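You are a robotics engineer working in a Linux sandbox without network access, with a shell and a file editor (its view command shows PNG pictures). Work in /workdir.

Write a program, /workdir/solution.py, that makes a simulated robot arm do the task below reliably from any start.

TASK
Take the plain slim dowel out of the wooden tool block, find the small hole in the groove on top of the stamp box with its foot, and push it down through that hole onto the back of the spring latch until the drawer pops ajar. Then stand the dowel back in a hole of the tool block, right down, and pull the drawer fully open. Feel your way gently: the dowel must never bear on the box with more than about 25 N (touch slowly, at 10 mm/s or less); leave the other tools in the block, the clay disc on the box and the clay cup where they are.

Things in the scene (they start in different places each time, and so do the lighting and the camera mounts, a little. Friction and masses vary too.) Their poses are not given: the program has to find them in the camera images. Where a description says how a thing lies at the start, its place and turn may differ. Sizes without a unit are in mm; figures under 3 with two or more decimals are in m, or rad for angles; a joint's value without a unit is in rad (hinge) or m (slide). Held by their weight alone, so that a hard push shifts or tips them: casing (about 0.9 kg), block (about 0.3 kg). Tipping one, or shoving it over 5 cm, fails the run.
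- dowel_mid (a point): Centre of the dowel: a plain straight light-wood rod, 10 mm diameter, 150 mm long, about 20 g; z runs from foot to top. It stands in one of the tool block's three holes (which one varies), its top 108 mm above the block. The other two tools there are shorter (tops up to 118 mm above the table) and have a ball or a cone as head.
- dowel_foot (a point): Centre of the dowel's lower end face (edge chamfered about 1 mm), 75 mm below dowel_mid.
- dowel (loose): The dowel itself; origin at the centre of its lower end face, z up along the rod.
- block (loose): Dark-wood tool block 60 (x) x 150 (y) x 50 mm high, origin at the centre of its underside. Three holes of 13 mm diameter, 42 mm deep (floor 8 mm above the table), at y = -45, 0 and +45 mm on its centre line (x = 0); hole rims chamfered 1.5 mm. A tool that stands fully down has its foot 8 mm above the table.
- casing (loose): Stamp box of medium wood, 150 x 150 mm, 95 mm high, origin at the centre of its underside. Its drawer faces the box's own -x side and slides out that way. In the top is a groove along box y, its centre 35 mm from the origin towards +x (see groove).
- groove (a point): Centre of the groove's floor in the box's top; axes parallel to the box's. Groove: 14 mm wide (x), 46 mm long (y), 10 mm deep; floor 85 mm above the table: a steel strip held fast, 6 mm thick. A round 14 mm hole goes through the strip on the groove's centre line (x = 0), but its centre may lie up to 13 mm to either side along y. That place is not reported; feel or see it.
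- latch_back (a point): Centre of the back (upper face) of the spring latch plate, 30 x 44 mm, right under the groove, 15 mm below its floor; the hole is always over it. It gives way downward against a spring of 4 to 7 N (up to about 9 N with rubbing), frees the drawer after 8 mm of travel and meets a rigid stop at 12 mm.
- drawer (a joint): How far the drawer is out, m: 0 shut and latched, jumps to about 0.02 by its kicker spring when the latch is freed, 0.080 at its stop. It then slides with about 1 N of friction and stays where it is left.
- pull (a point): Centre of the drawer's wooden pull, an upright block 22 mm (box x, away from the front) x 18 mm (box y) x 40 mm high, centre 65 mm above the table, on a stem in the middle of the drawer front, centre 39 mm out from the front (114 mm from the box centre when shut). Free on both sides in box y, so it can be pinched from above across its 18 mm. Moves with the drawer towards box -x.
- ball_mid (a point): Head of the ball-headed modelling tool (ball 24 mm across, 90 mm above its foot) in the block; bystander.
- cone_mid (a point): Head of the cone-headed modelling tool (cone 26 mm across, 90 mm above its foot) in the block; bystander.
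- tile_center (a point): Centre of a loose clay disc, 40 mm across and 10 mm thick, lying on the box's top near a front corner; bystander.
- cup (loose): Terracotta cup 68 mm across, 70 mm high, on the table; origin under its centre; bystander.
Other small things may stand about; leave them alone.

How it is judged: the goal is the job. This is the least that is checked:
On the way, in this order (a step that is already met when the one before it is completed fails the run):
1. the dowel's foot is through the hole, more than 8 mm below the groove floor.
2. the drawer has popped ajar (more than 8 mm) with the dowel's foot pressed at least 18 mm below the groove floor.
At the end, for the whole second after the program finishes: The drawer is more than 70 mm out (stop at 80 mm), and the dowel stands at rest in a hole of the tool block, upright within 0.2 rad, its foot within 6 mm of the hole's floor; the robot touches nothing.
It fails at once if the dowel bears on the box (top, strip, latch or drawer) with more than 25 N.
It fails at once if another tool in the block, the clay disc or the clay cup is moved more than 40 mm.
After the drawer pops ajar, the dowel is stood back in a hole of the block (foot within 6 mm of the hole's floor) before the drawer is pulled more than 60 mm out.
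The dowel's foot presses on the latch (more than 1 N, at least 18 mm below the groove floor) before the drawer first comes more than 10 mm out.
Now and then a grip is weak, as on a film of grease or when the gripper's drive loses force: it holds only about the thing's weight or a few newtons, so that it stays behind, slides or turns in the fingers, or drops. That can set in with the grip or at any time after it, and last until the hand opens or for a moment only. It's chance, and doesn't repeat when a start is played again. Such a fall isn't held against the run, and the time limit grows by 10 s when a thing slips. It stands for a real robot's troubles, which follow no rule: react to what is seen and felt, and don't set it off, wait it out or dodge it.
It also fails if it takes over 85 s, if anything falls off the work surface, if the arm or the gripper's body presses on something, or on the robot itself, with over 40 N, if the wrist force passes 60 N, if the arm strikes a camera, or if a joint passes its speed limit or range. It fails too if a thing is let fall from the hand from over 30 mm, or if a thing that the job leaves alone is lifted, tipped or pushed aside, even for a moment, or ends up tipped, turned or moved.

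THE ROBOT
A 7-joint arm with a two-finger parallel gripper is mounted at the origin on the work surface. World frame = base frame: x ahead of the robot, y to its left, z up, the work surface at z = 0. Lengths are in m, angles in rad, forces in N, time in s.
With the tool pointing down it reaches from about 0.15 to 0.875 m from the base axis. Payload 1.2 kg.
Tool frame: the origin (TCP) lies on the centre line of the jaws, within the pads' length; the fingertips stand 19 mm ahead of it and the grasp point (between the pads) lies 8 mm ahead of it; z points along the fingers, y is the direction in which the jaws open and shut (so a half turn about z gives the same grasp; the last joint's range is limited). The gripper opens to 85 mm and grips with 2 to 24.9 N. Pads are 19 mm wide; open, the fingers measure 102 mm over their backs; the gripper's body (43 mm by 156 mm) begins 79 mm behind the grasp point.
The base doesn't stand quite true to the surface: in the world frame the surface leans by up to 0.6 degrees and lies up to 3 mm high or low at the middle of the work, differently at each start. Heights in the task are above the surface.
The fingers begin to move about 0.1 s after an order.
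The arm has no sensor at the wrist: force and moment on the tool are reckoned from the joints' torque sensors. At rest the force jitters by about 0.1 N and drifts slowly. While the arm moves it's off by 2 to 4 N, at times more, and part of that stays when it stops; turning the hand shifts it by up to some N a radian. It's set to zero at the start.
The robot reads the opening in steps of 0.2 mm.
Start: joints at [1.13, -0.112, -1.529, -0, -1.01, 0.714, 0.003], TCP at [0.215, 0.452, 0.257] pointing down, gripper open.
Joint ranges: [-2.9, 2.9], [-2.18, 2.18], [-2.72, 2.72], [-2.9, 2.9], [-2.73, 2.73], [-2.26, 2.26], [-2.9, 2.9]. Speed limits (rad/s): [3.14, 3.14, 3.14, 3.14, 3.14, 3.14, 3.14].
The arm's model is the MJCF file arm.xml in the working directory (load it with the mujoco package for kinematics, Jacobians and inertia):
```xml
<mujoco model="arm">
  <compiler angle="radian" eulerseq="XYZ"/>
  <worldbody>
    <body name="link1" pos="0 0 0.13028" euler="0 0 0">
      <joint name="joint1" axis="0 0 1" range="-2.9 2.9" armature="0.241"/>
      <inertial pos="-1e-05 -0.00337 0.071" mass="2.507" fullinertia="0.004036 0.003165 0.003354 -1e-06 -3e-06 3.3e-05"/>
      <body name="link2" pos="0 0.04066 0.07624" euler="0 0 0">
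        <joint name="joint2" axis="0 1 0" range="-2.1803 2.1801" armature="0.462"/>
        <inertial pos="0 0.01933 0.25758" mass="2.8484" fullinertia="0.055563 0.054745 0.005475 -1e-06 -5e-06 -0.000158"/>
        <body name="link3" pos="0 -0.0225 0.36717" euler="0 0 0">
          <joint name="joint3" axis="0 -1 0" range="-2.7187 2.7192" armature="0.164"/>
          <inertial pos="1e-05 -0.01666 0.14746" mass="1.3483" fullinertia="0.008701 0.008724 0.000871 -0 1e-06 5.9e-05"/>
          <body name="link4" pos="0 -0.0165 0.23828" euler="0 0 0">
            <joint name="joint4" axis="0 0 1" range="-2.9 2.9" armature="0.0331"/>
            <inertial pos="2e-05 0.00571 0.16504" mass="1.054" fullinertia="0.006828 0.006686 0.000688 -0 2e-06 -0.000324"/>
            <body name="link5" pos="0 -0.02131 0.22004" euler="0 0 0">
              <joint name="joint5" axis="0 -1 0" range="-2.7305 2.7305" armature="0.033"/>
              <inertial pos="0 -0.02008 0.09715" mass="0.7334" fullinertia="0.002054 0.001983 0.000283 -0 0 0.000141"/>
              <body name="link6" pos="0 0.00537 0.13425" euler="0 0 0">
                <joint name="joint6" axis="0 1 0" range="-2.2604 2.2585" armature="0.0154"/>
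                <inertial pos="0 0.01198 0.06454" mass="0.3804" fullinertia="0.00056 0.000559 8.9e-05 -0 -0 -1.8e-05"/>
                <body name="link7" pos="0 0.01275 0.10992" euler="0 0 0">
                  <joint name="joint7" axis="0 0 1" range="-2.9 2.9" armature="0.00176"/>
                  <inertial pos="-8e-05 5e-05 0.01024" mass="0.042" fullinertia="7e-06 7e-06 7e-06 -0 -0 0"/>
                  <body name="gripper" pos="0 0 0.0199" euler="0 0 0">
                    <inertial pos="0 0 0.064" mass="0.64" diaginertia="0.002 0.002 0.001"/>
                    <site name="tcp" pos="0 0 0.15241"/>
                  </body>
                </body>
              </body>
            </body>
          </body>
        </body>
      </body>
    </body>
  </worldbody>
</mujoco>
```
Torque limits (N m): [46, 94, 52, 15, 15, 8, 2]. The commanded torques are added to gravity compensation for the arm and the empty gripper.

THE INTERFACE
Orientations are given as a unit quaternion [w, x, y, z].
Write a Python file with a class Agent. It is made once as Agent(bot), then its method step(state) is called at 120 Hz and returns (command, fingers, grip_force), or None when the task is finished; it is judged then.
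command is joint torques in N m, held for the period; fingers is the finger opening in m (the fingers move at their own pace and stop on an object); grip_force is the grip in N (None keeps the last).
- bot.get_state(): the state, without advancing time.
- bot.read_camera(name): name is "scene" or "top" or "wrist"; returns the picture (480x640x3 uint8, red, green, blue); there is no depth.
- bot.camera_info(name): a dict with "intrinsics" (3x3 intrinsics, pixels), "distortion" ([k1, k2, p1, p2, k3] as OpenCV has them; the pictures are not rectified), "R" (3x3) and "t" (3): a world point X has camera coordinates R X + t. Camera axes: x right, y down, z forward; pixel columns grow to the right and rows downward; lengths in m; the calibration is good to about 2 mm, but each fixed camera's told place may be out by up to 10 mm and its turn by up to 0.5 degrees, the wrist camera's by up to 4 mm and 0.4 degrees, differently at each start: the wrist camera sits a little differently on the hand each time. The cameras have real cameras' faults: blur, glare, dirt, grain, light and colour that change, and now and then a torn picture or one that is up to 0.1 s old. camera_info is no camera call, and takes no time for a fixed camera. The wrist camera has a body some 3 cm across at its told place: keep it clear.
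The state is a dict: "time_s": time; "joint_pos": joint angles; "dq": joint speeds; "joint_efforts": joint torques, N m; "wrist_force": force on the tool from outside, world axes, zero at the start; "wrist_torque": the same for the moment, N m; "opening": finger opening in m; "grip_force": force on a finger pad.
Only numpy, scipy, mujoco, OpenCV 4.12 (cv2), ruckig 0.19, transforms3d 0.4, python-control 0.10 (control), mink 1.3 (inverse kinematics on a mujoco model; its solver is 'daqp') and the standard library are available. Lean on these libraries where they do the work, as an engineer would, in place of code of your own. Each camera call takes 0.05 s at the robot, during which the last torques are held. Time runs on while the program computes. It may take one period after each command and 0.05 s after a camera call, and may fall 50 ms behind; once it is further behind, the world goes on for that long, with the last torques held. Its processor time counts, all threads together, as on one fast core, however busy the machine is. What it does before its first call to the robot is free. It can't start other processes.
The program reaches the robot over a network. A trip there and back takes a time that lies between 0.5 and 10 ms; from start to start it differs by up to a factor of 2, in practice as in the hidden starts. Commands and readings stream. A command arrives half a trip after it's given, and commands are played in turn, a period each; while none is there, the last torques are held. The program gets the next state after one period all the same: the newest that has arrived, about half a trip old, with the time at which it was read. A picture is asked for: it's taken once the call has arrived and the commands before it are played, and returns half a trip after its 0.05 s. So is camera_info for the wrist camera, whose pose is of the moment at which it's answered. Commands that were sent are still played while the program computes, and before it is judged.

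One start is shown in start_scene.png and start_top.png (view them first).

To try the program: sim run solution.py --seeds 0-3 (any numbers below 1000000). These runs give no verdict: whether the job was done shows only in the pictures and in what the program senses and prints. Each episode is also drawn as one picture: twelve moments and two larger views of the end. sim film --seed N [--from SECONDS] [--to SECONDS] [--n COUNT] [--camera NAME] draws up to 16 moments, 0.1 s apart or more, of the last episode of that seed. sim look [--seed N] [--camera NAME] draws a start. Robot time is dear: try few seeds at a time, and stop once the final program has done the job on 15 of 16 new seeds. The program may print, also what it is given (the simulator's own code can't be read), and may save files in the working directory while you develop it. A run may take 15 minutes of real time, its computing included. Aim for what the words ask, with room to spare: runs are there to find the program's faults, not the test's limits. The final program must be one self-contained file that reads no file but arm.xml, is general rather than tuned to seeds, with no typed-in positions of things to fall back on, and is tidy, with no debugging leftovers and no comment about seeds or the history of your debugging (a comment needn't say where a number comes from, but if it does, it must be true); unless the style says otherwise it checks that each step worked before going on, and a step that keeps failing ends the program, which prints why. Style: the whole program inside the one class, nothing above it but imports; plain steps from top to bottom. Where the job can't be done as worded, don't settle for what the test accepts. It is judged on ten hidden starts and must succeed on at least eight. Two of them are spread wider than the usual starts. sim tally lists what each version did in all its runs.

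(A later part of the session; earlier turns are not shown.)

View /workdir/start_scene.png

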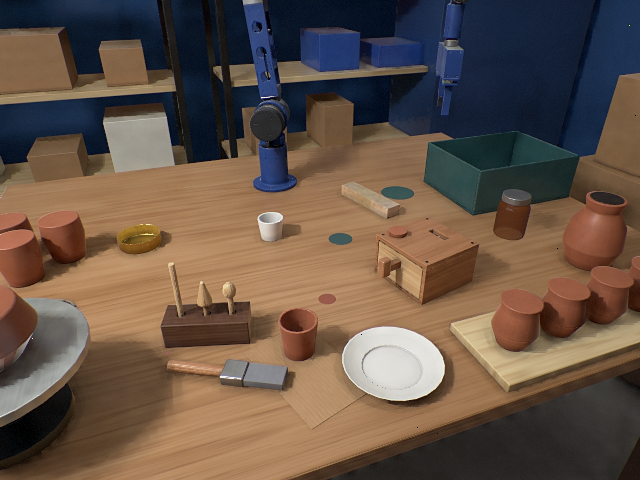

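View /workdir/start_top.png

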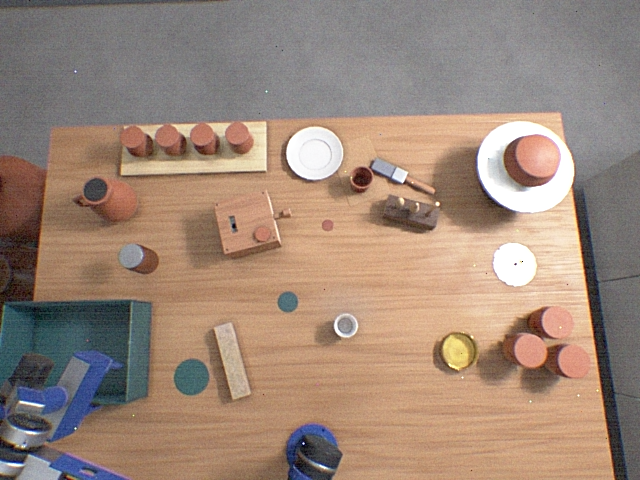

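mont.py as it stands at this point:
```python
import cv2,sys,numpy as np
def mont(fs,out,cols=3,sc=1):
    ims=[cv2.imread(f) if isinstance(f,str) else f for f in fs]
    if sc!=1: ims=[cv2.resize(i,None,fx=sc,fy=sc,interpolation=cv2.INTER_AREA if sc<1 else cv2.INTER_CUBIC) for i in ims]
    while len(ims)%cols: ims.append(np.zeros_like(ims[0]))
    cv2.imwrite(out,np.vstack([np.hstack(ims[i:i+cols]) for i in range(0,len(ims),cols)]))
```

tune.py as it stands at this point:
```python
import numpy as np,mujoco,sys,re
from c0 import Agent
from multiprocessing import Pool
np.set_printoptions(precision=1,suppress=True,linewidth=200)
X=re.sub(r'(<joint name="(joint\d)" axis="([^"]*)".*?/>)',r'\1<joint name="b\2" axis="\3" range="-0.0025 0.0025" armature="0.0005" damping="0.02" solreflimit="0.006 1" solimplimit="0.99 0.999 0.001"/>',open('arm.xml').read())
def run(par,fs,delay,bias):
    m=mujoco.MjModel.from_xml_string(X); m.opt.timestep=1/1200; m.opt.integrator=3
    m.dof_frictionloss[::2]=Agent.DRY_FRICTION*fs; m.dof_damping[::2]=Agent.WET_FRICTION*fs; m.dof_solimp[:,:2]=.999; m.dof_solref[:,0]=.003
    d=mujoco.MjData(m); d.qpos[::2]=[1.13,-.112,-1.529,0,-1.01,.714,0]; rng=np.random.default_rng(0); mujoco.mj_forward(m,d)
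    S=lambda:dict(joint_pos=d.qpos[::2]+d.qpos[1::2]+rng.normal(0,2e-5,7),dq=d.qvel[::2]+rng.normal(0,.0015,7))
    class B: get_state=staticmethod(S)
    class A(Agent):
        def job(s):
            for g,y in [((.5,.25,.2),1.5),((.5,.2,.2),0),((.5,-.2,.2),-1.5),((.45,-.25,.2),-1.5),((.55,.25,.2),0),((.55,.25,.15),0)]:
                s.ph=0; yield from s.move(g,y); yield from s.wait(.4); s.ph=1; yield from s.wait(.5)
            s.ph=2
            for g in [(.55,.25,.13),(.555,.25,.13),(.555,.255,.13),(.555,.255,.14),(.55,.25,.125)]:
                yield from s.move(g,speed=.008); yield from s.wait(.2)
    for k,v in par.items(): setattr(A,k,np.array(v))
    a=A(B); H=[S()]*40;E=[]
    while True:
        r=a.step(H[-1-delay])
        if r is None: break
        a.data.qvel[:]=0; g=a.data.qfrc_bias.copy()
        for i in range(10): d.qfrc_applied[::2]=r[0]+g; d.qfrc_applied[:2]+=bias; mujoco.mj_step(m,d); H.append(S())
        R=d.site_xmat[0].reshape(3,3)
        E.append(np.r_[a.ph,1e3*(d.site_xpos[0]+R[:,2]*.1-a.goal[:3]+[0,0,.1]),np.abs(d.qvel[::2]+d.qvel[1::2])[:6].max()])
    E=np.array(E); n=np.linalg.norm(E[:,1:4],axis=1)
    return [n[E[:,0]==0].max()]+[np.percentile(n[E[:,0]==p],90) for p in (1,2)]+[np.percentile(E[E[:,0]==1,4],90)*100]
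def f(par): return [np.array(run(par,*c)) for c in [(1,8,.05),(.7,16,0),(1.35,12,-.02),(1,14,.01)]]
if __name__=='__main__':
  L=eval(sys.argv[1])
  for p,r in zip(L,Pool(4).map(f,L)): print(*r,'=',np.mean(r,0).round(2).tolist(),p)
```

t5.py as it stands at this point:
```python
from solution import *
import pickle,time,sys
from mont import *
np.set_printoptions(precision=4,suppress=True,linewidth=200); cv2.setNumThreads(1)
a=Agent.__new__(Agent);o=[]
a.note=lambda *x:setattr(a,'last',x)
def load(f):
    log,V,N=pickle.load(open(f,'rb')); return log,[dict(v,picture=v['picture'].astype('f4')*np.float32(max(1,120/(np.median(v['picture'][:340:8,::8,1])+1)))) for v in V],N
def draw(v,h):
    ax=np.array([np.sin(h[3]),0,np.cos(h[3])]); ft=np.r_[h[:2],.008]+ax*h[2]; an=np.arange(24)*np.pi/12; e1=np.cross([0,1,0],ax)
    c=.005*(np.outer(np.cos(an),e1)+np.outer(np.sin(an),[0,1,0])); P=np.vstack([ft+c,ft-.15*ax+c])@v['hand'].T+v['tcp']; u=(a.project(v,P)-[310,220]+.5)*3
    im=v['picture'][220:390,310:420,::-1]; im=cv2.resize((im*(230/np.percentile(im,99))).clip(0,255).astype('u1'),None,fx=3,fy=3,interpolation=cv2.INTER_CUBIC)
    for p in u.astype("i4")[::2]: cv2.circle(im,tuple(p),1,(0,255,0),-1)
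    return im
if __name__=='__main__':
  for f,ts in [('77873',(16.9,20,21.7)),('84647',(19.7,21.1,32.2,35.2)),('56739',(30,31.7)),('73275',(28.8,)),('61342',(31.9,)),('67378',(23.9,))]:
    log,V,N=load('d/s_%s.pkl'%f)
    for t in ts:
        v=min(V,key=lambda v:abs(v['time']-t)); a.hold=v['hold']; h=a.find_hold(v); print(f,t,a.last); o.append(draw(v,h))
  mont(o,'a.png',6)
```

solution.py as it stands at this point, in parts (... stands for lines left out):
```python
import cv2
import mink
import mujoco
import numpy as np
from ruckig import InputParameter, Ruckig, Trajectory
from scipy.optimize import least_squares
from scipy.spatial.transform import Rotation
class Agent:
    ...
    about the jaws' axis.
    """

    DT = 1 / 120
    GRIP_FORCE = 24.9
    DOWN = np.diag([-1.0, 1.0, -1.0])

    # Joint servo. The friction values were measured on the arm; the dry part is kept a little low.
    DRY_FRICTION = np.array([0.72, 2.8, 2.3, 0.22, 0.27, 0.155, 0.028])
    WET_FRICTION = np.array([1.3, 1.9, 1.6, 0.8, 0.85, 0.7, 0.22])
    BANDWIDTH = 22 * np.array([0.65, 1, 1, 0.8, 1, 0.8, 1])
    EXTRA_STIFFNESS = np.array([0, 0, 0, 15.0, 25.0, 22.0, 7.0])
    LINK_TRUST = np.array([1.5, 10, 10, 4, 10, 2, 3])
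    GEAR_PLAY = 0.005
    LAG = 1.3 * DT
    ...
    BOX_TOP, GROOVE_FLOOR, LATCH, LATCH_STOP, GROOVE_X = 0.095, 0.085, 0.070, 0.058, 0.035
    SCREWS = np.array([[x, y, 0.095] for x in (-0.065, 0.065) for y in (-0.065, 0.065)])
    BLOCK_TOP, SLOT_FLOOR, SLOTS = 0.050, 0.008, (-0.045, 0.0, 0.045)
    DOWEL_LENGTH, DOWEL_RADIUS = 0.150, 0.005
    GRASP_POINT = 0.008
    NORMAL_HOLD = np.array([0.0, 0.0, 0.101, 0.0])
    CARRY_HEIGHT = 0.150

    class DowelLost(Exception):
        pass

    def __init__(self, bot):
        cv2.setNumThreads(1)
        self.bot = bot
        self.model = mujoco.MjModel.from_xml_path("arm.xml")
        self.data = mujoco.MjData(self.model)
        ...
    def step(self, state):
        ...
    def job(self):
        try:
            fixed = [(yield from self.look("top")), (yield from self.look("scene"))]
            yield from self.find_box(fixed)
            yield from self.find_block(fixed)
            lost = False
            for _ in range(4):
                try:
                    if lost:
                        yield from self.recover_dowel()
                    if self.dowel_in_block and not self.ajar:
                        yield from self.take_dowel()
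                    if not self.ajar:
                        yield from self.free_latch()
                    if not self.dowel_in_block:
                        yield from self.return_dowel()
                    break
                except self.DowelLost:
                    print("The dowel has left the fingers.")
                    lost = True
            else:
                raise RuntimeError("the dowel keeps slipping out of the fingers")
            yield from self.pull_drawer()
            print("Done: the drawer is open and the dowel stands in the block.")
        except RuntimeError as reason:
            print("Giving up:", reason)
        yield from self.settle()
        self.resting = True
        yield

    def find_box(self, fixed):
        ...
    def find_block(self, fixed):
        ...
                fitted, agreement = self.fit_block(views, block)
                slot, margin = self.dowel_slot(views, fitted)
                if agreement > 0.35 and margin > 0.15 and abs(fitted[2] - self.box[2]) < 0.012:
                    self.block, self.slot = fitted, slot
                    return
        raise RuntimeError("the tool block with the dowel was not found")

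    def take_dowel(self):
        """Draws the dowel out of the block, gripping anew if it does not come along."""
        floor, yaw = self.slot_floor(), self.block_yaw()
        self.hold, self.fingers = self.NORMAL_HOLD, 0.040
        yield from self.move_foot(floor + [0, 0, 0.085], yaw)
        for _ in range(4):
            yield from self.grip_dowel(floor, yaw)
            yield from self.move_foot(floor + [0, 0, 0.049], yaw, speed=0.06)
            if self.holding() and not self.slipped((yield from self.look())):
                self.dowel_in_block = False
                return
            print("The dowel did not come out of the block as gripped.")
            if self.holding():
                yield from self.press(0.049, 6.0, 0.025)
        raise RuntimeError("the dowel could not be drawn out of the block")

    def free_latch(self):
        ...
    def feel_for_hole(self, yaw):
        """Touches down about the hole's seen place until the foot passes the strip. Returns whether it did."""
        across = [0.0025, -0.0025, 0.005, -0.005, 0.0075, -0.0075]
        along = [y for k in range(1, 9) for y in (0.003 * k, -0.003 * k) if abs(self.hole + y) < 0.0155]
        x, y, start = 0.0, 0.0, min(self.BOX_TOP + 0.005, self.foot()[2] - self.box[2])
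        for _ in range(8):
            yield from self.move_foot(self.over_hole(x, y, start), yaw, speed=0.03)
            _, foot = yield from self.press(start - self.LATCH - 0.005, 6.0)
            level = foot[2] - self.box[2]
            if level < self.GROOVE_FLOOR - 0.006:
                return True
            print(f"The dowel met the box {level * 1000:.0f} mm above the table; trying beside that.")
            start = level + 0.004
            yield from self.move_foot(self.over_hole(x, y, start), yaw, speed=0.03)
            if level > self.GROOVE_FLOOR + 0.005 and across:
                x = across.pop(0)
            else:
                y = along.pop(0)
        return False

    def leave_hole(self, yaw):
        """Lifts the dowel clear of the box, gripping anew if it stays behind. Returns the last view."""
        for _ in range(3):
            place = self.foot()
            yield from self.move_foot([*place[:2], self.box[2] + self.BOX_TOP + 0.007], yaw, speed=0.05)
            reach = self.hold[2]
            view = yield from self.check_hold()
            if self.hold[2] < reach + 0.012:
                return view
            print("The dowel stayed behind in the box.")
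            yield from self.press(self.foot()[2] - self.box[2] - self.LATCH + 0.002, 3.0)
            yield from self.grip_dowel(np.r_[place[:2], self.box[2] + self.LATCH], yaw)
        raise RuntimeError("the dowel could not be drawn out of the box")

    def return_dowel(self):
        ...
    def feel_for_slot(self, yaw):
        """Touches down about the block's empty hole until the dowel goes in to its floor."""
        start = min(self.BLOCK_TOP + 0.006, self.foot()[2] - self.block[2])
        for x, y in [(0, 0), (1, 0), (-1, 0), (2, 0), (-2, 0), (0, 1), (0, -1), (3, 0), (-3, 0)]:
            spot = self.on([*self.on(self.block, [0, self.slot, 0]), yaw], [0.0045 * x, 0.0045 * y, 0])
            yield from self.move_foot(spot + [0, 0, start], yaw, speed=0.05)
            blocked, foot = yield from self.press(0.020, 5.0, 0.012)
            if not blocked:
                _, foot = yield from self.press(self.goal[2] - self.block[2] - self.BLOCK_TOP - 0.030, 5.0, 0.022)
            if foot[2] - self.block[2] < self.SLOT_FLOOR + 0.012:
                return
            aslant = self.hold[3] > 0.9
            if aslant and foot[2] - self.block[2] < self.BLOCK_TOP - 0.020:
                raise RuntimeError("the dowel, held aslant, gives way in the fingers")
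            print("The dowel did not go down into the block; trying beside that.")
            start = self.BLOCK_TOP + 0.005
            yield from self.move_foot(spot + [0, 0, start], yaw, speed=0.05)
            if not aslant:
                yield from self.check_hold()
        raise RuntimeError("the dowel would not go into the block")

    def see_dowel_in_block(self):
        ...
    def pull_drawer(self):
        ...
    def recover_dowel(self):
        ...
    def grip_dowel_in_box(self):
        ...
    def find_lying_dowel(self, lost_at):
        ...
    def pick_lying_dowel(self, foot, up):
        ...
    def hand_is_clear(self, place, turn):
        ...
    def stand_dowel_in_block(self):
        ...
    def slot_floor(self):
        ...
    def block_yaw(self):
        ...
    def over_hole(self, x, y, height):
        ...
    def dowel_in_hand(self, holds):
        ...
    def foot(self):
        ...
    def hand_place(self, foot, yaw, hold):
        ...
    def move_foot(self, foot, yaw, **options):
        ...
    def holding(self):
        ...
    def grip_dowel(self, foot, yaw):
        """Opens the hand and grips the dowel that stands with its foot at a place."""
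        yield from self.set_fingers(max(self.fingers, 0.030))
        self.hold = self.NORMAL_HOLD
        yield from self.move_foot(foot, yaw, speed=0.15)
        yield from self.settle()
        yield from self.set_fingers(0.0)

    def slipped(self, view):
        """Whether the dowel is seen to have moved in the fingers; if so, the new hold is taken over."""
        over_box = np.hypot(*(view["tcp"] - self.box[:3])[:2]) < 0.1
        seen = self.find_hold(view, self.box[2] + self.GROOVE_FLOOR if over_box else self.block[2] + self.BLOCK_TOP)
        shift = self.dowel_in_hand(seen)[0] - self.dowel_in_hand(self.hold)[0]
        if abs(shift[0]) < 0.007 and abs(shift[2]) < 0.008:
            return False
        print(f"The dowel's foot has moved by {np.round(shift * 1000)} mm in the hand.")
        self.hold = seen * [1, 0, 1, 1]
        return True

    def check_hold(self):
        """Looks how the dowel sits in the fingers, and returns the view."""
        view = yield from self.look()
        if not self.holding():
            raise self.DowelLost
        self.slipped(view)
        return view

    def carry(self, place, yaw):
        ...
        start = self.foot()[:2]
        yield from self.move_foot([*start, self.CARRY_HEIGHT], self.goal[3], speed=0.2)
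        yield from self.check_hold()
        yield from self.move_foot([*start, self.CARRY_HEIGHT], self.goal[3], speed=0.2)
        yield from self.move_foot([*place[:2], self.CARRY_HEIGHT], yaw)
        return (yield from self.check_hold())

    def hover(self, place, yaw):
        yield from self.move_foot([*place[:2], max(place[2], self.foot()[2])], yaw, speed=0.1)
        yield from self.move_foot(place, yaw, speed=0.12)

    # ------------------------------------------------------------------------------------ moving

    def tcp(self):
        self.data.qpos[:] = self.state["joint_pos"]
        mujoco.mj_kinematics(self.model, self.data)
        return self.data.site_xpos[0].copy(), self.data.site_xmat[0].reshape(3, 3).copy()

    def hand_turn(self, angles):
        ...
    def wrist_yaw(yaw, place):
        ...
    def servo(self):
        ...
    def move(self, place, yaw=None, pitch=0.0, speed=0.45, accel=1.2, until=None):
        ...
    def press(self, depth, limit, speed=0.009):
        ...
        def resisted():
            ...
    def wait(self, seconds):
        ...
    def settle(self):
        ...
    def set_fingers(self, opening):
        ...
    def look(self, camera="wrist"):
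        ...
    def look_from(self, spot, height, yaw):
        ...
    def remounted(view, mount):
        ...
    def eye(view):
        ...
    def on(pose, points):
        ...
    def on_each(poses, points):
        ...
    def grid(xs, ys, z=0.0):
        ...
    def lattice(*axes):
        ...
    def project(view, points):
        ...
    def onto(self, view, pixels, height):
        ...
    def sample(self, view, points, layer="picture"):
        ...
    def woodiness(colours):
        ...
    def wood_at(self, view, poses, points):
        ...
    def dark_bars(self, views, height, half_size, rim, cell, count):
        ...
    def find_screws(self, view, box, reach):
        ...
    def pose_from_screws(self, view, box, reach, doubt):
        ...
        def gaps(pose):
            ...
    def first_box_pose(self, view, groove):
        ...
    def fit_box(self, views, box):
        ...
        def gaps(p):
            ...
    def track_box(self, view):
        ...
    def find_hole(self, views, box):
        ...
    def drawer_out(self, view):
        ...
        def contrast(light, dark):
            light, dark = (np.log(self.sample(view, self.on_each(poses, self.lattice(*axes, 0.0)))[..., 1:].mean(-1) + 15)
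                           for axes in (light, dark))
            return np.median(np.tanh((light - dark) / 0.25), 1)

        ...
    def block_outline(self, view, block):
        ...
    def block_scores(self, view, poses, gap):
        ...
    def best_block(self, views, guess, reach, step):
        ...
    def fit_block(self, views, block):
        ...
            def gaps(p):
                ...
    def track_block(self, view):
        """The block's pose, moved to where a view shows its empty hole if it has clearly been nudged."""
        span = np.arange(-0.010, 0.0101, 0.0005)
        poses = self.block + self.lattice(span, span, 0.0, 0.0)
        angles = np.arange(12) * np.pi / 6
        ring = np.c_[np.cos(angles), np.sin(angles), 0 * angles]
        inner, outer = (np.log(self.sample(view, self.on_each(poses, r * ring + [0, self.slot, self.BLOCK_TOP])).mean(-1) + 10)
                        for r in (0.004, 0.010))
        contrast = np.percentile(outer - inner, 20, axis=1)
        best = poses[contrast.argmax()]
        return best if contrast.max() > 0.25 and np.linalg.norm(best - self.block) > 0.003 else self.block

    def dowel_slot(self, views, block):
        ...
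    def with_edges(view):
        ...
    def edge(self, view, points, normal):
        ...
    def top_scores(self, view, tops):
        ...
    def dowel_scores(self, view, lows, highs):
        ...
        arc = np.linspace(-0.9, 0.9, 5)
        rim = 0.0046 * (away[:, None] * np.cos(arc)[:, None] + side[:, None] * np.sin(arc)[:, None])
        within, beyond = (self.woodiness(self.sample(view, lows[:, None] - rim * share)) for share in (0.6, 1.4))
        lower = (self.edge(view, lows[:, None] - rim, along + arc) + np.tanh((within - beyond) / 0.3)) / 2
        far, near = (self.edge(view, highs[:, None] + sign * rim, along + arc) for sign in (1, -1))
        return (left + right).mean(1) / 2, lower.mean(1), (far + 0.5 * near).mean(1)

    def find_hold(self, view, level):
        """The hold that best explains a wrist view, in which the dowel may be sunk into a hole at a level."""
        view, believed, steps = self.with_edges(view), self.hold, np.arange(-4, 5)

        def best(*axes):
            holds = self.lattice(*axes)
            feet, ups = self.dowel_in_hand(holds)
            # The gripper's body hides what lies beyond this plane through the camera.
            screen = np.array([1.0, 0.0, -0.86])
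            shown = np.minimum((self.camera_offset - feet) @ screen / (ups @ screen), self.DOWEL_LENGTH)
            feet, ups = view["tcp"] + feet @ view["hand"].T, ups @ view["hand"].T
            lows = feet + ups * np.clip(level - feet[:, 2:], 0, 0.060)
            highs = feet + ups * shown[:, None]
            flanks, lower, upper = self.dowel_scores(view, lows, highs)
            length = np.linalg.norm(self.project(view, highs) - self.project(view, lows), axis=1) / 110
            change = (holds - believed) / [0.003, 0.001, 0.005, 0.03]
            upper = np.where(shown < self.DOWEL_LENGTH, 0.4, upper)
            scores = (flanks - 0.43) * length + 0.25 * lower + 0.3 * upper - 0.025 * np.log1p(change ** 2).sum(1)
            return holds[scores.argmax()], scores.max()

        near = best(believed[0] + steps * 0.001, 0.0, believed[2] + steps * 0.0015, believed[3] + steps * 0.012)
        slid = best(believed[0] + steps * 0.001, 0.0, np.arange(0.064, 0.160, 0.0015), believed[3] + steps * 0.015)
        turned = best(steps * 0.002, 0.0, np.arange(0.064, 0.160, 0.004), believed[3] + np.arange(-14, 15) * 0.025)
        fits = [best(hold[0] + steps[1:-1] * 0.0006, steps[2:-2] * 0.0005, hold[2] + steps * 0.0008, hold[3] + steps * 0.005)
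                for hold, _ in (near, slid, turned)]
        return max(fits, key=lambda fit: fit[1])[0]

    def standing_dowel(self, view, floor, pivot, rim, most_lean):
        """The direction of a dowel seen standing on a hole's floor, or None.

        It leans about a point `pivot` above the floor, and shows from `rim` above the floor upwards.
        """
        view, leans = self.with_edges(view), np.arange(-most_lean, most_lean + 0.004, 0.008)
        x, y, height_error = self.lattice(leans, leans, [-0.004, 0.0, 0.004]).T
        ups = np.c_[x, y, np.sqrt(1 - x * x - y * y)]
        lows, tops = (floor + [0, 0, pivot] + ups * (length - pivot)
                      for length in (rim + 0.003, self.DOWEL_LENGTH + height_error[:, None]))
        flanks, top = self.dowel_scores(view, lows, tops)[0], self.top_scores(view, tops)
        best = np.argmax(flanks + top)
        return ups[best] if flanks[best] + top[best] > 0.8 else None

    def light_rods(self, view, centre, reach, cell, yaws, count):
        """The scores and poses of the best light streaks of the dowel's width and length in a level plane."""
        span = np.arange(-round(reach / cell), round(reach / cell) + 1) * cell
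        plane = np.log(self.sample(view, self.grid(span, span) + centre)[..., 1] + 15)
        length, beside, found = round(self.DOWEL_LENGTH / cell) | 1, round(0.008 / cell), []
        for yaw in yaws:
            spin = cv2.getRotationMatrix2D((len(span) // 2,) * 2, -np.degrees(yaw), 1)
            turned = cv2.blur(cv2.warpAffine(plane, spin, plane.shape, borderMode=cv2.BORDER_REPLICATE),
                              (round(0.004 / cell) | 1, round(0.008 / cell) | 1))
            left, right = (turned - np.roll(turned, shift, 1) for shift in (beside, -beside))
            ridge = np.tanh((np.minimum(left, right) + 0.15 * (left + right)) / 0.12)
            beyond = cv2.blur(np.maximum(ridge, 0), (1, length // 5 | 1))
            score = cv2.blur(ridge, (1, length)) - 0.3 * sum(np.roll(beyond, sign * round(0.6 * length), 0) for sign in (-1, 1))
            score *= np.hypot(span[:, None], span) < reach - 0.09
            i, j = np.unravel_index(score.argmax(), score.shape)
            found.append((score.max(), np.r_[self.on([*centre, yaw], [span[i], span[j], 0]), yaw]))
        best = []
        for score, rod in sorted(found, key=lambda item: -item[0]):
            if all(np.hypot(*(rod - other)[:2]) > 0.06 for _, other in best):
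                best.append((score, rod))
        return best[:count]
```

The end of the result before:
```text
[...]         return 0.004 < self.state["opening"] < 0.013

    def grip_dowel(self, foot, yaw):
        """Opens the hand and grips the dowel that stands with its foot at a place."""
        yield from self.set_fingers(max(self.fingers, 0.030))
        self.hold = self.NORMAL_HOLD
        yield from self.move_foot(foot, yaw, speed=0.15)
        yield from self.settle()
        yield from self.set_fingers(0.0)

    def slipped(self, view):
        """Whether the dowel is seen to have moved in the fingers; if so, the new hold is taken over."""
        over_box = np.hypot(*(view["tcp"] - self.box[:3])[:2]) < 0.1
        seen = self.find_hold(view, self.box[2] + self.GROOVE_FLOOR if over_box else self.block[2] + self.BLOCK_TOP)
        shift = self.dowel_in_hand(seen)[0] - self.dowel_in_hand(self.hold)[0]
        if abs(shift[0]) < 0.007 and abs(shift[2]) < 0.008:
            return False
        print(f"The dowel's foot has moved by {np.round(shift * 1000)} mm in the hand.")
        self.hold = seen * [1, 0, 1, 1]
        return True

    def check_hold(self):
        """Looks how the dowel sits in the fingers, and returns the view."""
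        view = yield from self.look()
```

```bash
cd /workdir; python - <<'E'
s=open('src.py').read()
def rep(a,b,n=1):
    global s
    assert s.count(a)==n,a
    s=s.replace(a,b)
def between(a,b,c):
    global s
    i=s.index(a);j=s.index(b,i); s=s[:i]+c+s[j:]
rep("The friction values were measured on the arm; the dry part is kept a little low.","The dry friction is set a little below what was measured on the arm.")
between("            lost = False\n","            yield from self.pull_drawer()","            yield from self.unlatch_with_dowel()\n")
rep('''    def take_dowel(self):''','''    def unlatch_with_dowel(self):
        """Takes the dowel, frees the latch and stands the dowel back, finding it again whenever it is lost."""
        for attempt in range(4):
            try:
                if attempt > 0:
                    yield from self.recover_dowel()
                if self.dowel_in_block and not self.ajar:
                    yield from self.take_dowel()
                if not self.ajar:
                    yield from self.free_latch()
                if not self.dowel_in_block:
                    yield from self.return_dowel()
                return
            except self.DowelLost:
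                print("The dowel has left the fingers.")
        raise RuntimeError("the dowel keeps slipping out of the fingers")

    def take_dowel(self):''')
rep("class DowelLost(Exception):\n        pass",'class DowelLost(Exception):\n        """The dowel is neither in the fingers nor seen in the block."""')
rep("for k in range(1, 9) for y","for k in range(1, 10) for y")
rep("        for _ in range(8):\n            yield from self.move_foot(self.over_hole(x, y, start)","        while True:\n            yield from self.move_foot(self.over_hole(x, y, start)")
rep('''            else:
                y = along.pop(0)
        return False
''','''            elif along:
                y = along.pop(0)
            else:
                return False
''')
rep("self.press(0.020, 5.0, 0.012)","self.press(0.019, 5.0, 0.010)")
rep("view = yield from self.check_hold()\n            if self.hold","view = yield from self.check_hold(pushed=True)\n            if self.hold")
rep("            if not aslant:\n                yield from self.check_hold()","            if not aslant:\n                yield from self.check_hold(pushed=True)")
between("    def slipped(","        shift = ",'''    def slipped(self, view, pushed=False):
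        """Whether the dowel is seen to have moved in the fingers; if so, the new hold is taken over."""
        over_box = np.hypot(*(view["tcp"] - self.box[:3])[:2]) < 0.1
        level = self.box[2] + self.GROOVE_FLOOR if over_box else self.block[2] + self.BLOCK_TOP
        # Only a push on its foot can slide the dowel up.
        least_reach = 0.064 if pushed else min(self.hold[2], self.NORMAL_HOLD[2]) - 0.002
        seen = self.find_hold(view, level, least_reach)
''')
rep("def check_hold(self):","def check_hold(self, pushed=False):")
rep("        self.slipped(view)\n        return view","        self.slipped(view, pushed)\n        return view")
between("    def hover(","    # ------------------------------------------------------------------------------------ moving",'''    def hover(self, place, yaw):
        """Brings the foot down to a place in the air, stopping if it meets something on the way."""
        yield from self.move_foot([*place[:2], max(place[2], self.foot()[2])], yaw, speed=0.1)
        yield from self.press(self.goal[2] - self.hand_place(place, yaw, self.hold)[2], 8.0, 0.07)

''')
rep("def find_hold(self, view, level):","def find_hold(self, view, level, least_reach):")
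rep("np.arange(0.064, 0.160, 0.0015)","np.arange(least_reach, 0.160, 0.0015)")
rep("np.arange(0.064, 0.160, 0.004)","np.arange(least_reach, 0.160, 0.004)")
between('        self.note("hold"',"    def standing_dowel",'''        hold, score = max(fits, key=lambda fit: fit[1])
        self.note("hold", hold, score, score - fits[0][1])
        return hold if score > fits[0][1] + 0.04 else fits[0][0]

''')
open('src.py','w').write(s)
E
sed -i 's/from solution import/from src import/' t5.py
cat > t16.py <<'E'
from t5 import *
import glob
from multiprocessing import Pool
def f(fn):
    log,V,N=load(fn); out=[]
    for v in V:
        if not .007<v['opening']<.013 or v['hold'][3]>.5: continue
        a.hold=v['hold']; a.camera_offset=v['hand'].T@(v['told_eye']-v['tcp']); lv=N['box'][2]+.085 if v['tcp'][1]>0 else N['block'][2]+.05
        for pushed in (0,1):
            h=a.find_hold(v,lv,.064 if pushed else min(a.hold[2],.101)-.002); sh=(a.dowel_in_hand(h)[0]-a.dowel_in_hand(a.hold)[0])*1e3
            if abs(sh[0])>7 or abs(sh[2])>8: out.append('%.0f%s z%.0f dx%.0f dz%.0f m%.2f'%(v['time'],'P'*pushed,v['tcp'][2]*1e3,sh[0],sh[2],a.last[3]))
    return fn[4:9],out
for r in Pool(4).map(f,sorted(glob.glob('d/s_*'))): print(*r)
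E
python t16.py
```

```text
02184 ['38 z247 dx-6 dz9 m0.02', '38P z247 dx-6 dz9 m0.02']
54617 []
54647 []
54651 []
54677 []
56739 []
58711 ['28 z211 dx-3 dz35 m0.22', '28P z211 dx-3 dz34 m0.23']
58786 ['20 z255 dx30 dz52 m0.09', '20P z255 dx31 dz52 m0.09', '37 z168 dx-16 dz-4 m0.08']
58825 []
58889 ['20 z255 dx0 dz12 m0.08', '20P z255 dx0 dz13 m0.09', '21 z205 dx0 dz12 m0.14', '21P z205 dx1 dz13 m0.14', '28 z203 dx0 dz13 m0.14', '28P z203 dx0 dz13 m0.15', '31 z255 dx-0 dz9 m0.03', '31P z255 dx-0 dz9 m0.03']
58942 []
59513 []
59803 []
60301 []
61342 []
64227 ['16 z144 dx6 dz-9 m0.02', '16P z144 dx6 dz-9 m0.00', '21 z144 dx10 dz-5 m0.06', '21P z144 dx6 dz-19 m0.05', '25 z144 dx9 dz-9 m0.02', '25P z144 dx9 dz-9 m0.01', '30 z144 dx11 dz-5 m0.09', '30P z144 dx7 dz-18 m0.10']
64687 []
65004 []
67378 []
68779 []
69363 []
69440 []
69441 []
69446 []
69447 []
69464 []
69604 []
73275 ['29 z211 dx-2 dz33 m0.25', '29P z211 dx-2 dz33 m0.24']
76801 ['16 z163 dx-7 dz53 m0.11', '16P z163 dx-7 dz53 m0.11']
77873 ['17 z165 dx-2 dz47 m0.05', '17P z165 dx-2 dz46 m0.05', '20 z255 dx30 dz52 m0.07', '20P z255 dx11 dz-5 m0.05', '22 z199 dx7 dz-1 m0.00', '22P z199 dx7 dz-1 m0.00']
79167 []
81653 []
84647 ['21 z205 dx2 dz34 m0.09', '21P z205 dx2 dz34 m0.09']
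87384 []
89684 []
89776 []
90780 []
90830 []
93772 ['22P z206 dx-1 dz33 m0.04']
```

```bash
cd /workdir; python - <<'E'
s=open('src.py').read()
def rep(a,b,n=1):
    global s
    assert s.count(a)==n,a
    s=s.replace(a,b)
rep("fits[0][1] + 0.04","fits[0][1] + 0.03")
rep('''            light, dark = (np.log(self.sample(view, self.on_each(poses, self.lattice(*axes, 0.0)))[..., 1:].mean(-1) + 15)
                           for axes in (light, dark))
''','''            colours = (self.sample(view, self.on_each(poses, self.lattice(*axes, 0.0))) for axes in (light, dark))
            light, dark = (np.log(colour[..., 1:].mean(-1) + 15) for colour in colours)
''')
rep('''        inner, outer = (np.log(self.sample(view, self.on_each(poses, r * ring + [0, self.slot, self.BLOCK_TOP])).mean(-1) + 10)
''','''        centre = [0, self.slot, self.BLOCK_TOP]
        inner, outer = (np.log(self.sample(view, self.on_each(poses, r * ring + centre)).mean(-1) + 10)
''')
rep('''        fits = [best(hold[0] + steps[1:-1] * 0.0006, steps[2:-2] * 0.0005, hold[2] + steps * 0.0008, hold[3] + steps * 0.005)
                for hold, _ in (near, slid, turned)]
''','''        fits = [best(x + steps[1:-1] * 0.0006, steps[2:-2] * 0.0005, reach + steps * 0.0008, lean + steps * 0.005)
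                for (x, _, reach, lean), _ in (near, slid, turned)]
''')
rep('''            score = cv2.blur(ridge, (1, length)) - 0.3 * sum(np.roll(beyond, sign * round(0.6 * length), 0) for sign in (-1, 1))
''','''            overrun = sum(np.roll(beyond, sign * round(0.6 * length), 0) for sign in (-1, 1))
            score = cv2.blur(ridge, (1, length)) - 0.3 * overrun
''')
open('src.py','w').write(s)
E
cat > mk.py <<'E'
import re
s=open('src.py').read()
s=re.sub(r'\n *self\.note\(.*','',s); s=s[:s.index('\n    def note(')]
open('solution.py','w').write(s)
E
python mk.py; awk 'length>120{print FNR}' solution.py; python -m pyflakes solution.py 2>/dev/null; sim run solution.py --seeds 100-107
```

```text
972
973
seed 100: ran (50.69 s, 1.55 s of it while the program computed)
  peaks (forces smoothed over 0.04 s; joint_speed as a share of its limit): {'wrist_N': 10.39, 'joint_speed': 0.66}
  printed:
    Done: the drawer is open and the dowel stands in the block.
seed 101: ran (50.99 s, 1.64 s of it while the program computed)
  peaks (forces smoothed over 0.04 s; joint_speed as a share of its limit): {'wrist_N': 17.75, 'joint_speed': 0.66}
  printed:
    The dowel's foot has moved by [ 0. -0.  8.] mm in the hand.
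    Done: the drawer is open and the dowel stands in the block.
seed 102: ran (50.95 s, 1.65 s of it while the program computed)
  peaks (forces smoothed over 0.04 s; joint_speed as a share of its limit): {'wrist_N': 11.23, 'joint_speed': 0.67}
  printed:
    Done: the drawer is open and the dowel stands in the block.
seed 103: ran (54.02 s, 1.68 s of it while the program computed)
  peaks (forces smoothed over 0.04 s; joint_speed as a share of its limit): {'wrist_N': 11.33, 'joint_speed': 0.78}
  printed:
    Done: the drawer is open and the dowel stands in the block.
seed 104: ran (50.91 s, 1.71 s of it while the program computed)
  peaks (forces smoothed over 0.04 s; joint_speed as a share of its limit): {'wrist_N': 16.32, 'joint_speed': 0.66}
  printed:
    Done: the drawer is open and the dowel stands in the block.
seed 105: ran (52.96 s, 1.68 s of it while the program computed)
  peaks (forces smoothed over 0.04 s; joint_speed as a share of its limit): {'wrist_N': 12.77, 'joint_speed': 0.66}
  printed:
    Done: the drawer is open and the dowel stands in the block.
seed 106: ran (56.63 s, 1.83 s of it while the program computed)
  peaks (forces smoothed over 0.04 s; joint_speed as a share of its limit): {'wrist_N': 12.92, 'joint_speed': 0.66}
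  printed:
    The dowel met the box 85 mm above the table; trying beside that.
    The dowel did not go down into the block; trying beside that.
    The dowel did not go down into the block; trying beside that.
    Done: the drawer is open and the dowel stands in the block.
seed 107: ran (51.71 s, 1.65 s of it while the program computed)
  peaks (forces smoothed over 0.04 s; joint_speed as a share of its limit): {'wrist_N': 12.84, 'joint_speed': 0.66}
  printed:
    Done: the drawer is open and the dowel stands in the block.
seed 100 drawn, picture: /workdir/pics/film_74_100.png
seed 101 drawn, picture: /workdir/pics/film_74_101.png
seed 102 drawn, picture: /workdir/pics/film_74_102.png
seed 103 drawn, picture: /workdir/pics/film_74_103.png
seed 104 drawn, picture: /workdir/pics/film_74_104.png
seed 105 drawn, picture: /workdir/pics/film_74_105.png
seed 106 drawn, picture: /workdir/pics/film_74_106.png
seed 107 drawn, picture: /workdir/pics/film_74_107.png
8 run
```

```bash
cd /workdir; sim run solution.py --seeds 108-115 | grep -v drawn; sim tally | tail -3; python - <<'E'
import glob,cv2,numpy as np
from mont import *
o=[]
for s in range(100,116):
    im=cv2.imread(glob.glob('pics/film_*_%d.png'%s)[0]); t=np.hstack([cv2.resize(im[480:640,930:1160],(400,278),interpolation=cv2.INTER_CUBIC),im[690:968,190:420]]); cv2.putText(t,str(s),(5,25),0,.8,(255,255,255),2); o.append(t)
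mont(o,'a.png',3)
E
```

View /workdir/a.png

```text
seed 108: ran (50.61 s, 1.52 s of it while the program computed)
  peaks (forces smoothed over 0.04 s; joint_speed as a share of its limit): {'wrist_N': 12.21, 'joint_speed': 0.66}
  printed:
    Done: the drawer is open and the dowel stands in the block.
seed 109: ran (52.01 s, 1.62 s of it while the program computed)
  peaks (forces smoothed over 0.04 s; joint_speed as a share of its limit): {'wrist_N': 14.47, 'joint_speed': 0.66}
  printed:
    Done: the drawer is open and the dowel stands in the block.
seed 110: ran (56.41 s, 1.54 s of it while the program computed)
  peaks (forces smoothed over 0.04 s; joint_speed as a share of its limit): {'wrist_N': 15.22, 'joint_speed': 0.66}
  printed:
    Done: the drawer is open and the dowel stands in the block.
seed 111: ran (51.39 s, 1.6 s of it while the program computed)
  peaks (forces smoothed over 0.04 s; joint_speed as a share of its limit): {'wrist_N': 10.38, 'joint_speed': 0.66}
  printed:
    Done: the drawer is open and the dowel stands in the block.
seed 112: ran (54.48 s, 1.63 s of it while the program computed)
  peaks (forces smoothed over 0.04 s; joint_speed as a share of its limit): {'wrist_N': 12.58, 'joint_speed': 0.65}
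  printed:
    Done: the drawer is open and the dowel stands in the block.
seed 113: ran (57.1 s, 1.72 s of it while the program computed)
  peaks (forces smoothed over 0.04 s; joint_speed as a share of its limit): {'wrist_N': 13.8, 'joint_speed': 0.67}
  printed:
    The dowel did not go down into the block; trying beside that.
    Done: the drawer is open and the dowel stands in the block.
seed 114: ran (52.41 s, 1.57 s of it while the program computed)
  peaks (forces smoothed over 0.04 s; joint_speed as a share of its limit): {'wrist_N': 13.65, 'joint_speed': 0.66}
  printed:
    The dowel slid up 9 mm in the fingers.
    Done: the drawer is open and the dowel stands in the block.
seed 115: ran (52.28 s, 1.65 s of it while the program computed)
  peaks (forces smoothed over 0.04 s; joint_speed as a share of its limit): {'wrist_N': 12.97, 'joint_speed': 0.66}
  printed:
    Done: the drawer is open and the dowel stands in the block.
8 run
version 21, f_H.py: 1 runs, on seeds 37; peak wrist force 13 N, highest fall 17 mm, largest shift of a thing to be left alone 0 mm
version 22, f_D2.py: 1 runs, on seeds 35; peak wrist force 13 N, highest fall 26 mm, largest shift of a thing to be left alone 0 mm
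version 23, solution.py as it stands: 16 runs, on seeds 100-115; peak wrist force 18 N, highest fall 0 mm, largest shift of a thing to be left alone 1 mm
```

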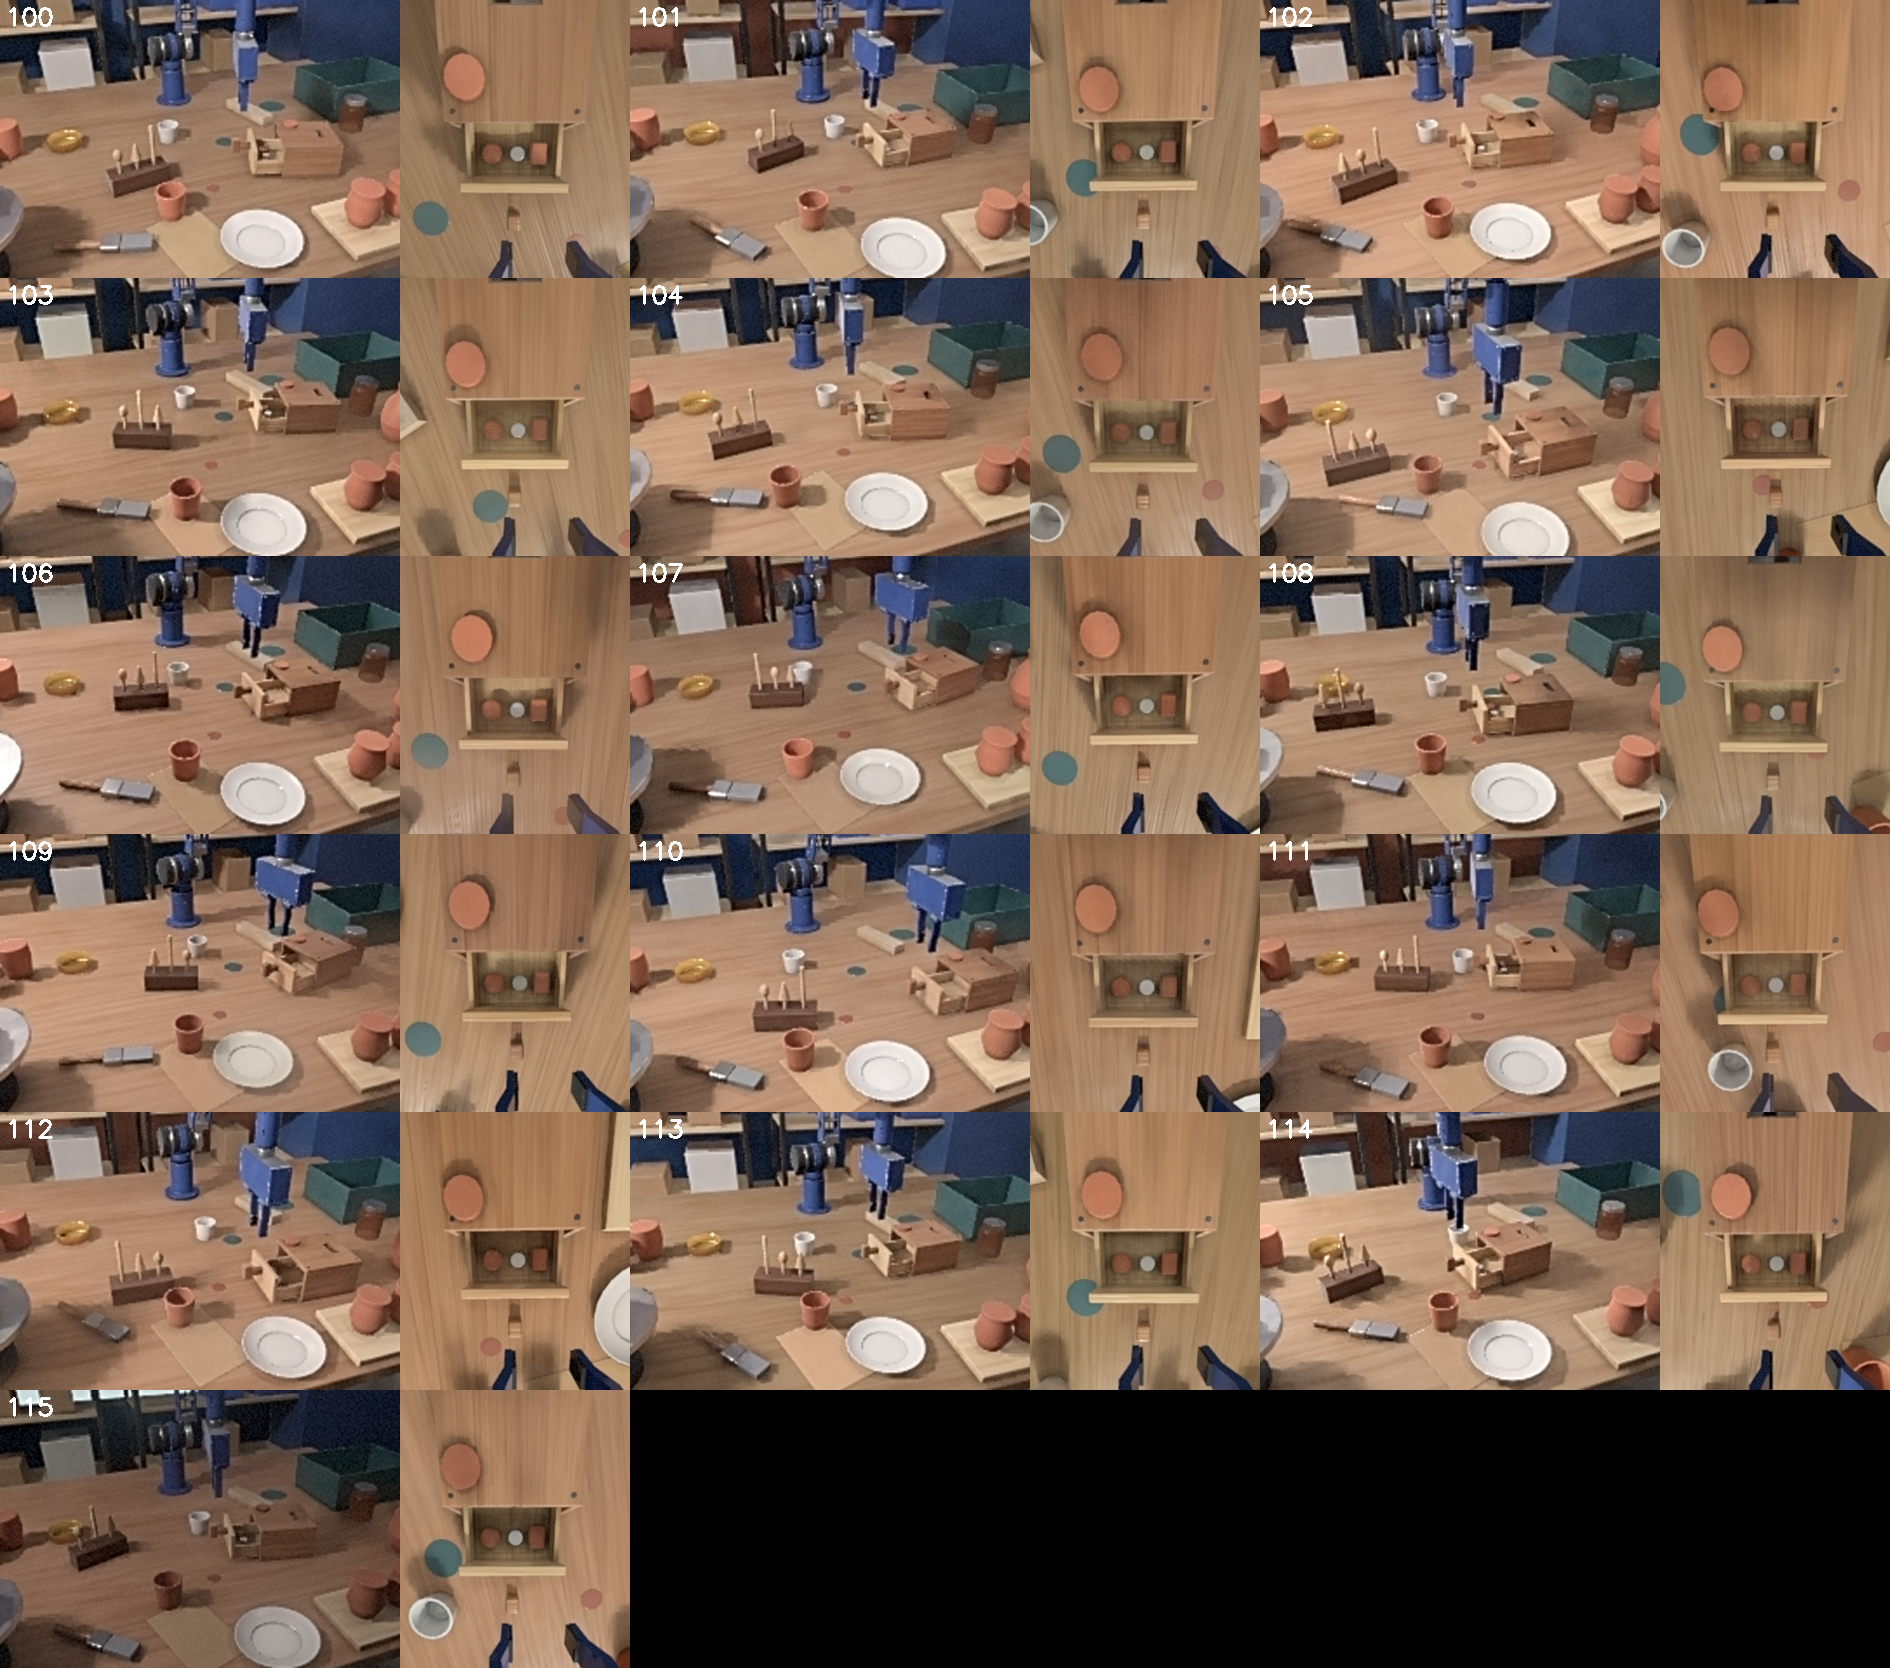

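```bash
cd /workdir; wc -l solution.py; grep -n -i -E 'note|seed|debug|pickle|open\(' solution.py; sed -n 958,996p solution.py; sim tally | tail -12; mkdir -p scratch; mv d *.txt t*.py p[0-9l]*.py c[01].py f_*.py dev.py src.py mk.py fr.* sh.py z.py rect.py mont.py a.png b.png scratch/ 2>/dev/null; ls
```

```text
1014 solution.py
            # The gripper's body hides what lies beyond this plane through the camera.
            screen = np.array([1.0, 0.0, -0.86])
            shown = np.minimum((self.camera_offset - feet) @ screen / (ups @ screen), self.DOWEL_LENGTH)
            feet, ups = view["tcp"] + feet @ view["hand"].T, ups @ view["hand"].T
            lows = feet + ups * np.clip(level - feet[:, 2:], 0, 0.060)
            highs = feet + ups * shown[:, None]
            flanks, lower, upper = self.dowel_scores(view, lows, highs)
            length = np.linalg.norm(self.project(view, highs) - self.project(view, lows), axis=1) / 110
            change = (holds - believed) / [0.003, 0.001, 0.005, 0.03]
            upper = np.where(shown < self.DOWEL_LENGTH, 0.4, upper)
            scores = (flanks - 0.43) * length + 0.25 * lower + 0.3 * upper - 0.025 * np.log1p(change ** 2).sum(1)
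            return holds[scores.argmax()], scores.max()

        near = best(believed[0] + steps * 0.001, 0.0, believed[2] + steps * 0.0015, believed[3] + steps * 0.012)
        slid = best(believed[0] + steps * 0.001, 0.0, np.arange(least_reach, 0.160, 0.0015), believed[3] + steps * 0.015)
        turned = best(steps * 0.002, 0.0, np.arange(least_reach, 0.160, 0.004), believed[3] + np.arange(-14, 15) * 0.025)
        fits = [best(x + steps[1:-1] * 0.0006, steps[2:-2] * 0.0005, reach + steps * 0.0008, lean + steps * 0.005)
                for (x, _, reach, lean), _ in (near, slid, turned)]
        hold, score = max(fits, key=lambda fit: fit[1])
        return hold if score > fits[0][1] + 0.03 else fits[0][0]

    def standing_dowel(self, view, floor, pivot, rim, most_lean):
        """The direction of a dowel seen standing on a hole's floor, or None.

        It leans about a point `pivot` above the floor, and shows from `rim` above the floor upwards.
        """
        view, leans = self.with_edges(view), np.arange(-most_lean, most_lean + 0.004, 0.008)
        x, y, height_error = self.lattice(leans, leans, [-0.004, 0.0, 0.004]).T
        ups = np.c_[x, y, np.sqrt(1 - x * x - y * y)]
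        lows, tops = (floor + [0, 0, pivot] + ups * (length - pivot)
                      for length in (rim + 0.003, self.DOWEL_LENGTH + height_error[:, None]))
        flanks, top = self.dowel_scores(view, lows, tops)[0], self.top_scores(view, tops)
        best = np.argmax(flanks + top)
        return ups[best] if flanks[best] + top[best] > 0.8 else None

    def light_rods(self, view, centre, reach, cell, yaws, count):
        """The scores and poses of the best light streaks of the dowel's width and length in a level plane."""
        span = np.arange(-round(reach / cell), round(reach / cell) + 1) * cell
        plane = np.log(self.sample(view, self.grid(span, span) + centre)[..., 1] + 15)
version 12, f_C.py: 2 runs, on seeds 22; peak wrist force 18 N, highest fall 0 mm, largest shift of a thing to be left alone 1 mm
version 13, f_B.py: 2 runs, on seeds 21; peak wrist force 13 N, highest fall 0 mm, largest shift of a thing to be left alone 1 mm
version 14, f_H2.py: 2 runs, on seeds 27; peak wrist force 10 N, highest fall 24 mm, largest shift of a thing to be left alone 0 mm
version 15, f_E.py: 2 runs, on seeds 24; peak wrist force 14 N, highest fall 0 mm, largest shift of a thing to be left alone 0 mm
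version 16, f_G.py: 4 runs, on seeds 30-33; peak wrist force 14 N, highest fall 110 mm, largest shift of a thing to be left alone 1 mm
version 17, f_G.py: 4 runs, on seeds 31-34; peak wrist force 13 N, highest fall 121 mm, largest shift of a thing to be left alone 0 mm
version 18, f_A.py: 1 runs, on seeds 31; peak wrist force 12 N, highest fall 0 mm, largest shift of a thing to be left alone 1 mm
version 19, f_D2.py: 1 runs, on seeds 35; peak wrist force 10 N, highest fall 74 mm, largest shift of a thing to be left alone 0 mm
version 20, f_G2.py: 1 runs, on seeds 36; peak wrist force 11 N, highest fall 107 mm, largest shift of a thing to be left alone 12 mm
version 21, f_H.py: 1 runs, on seeds 37; peak wrist force 13 N, highest fall 17 mm, largest shift of a thing to be left alone 0 mm
version 22, f_D2.py: 1 runs, on seeds 35; peak wrist force 13 N, highest fall 26 mm, largest shift of a thing to be left alone 0 mm
version 23, solution.py as it stands: 16 runs, on seeds 100-115; peak wrist force 18 N, highest fall 0 mm, largest shift of a thing to be left alone 1 mm
arm.xml
pics
scratch
solution.py
start_scene.png
start_top.png
```

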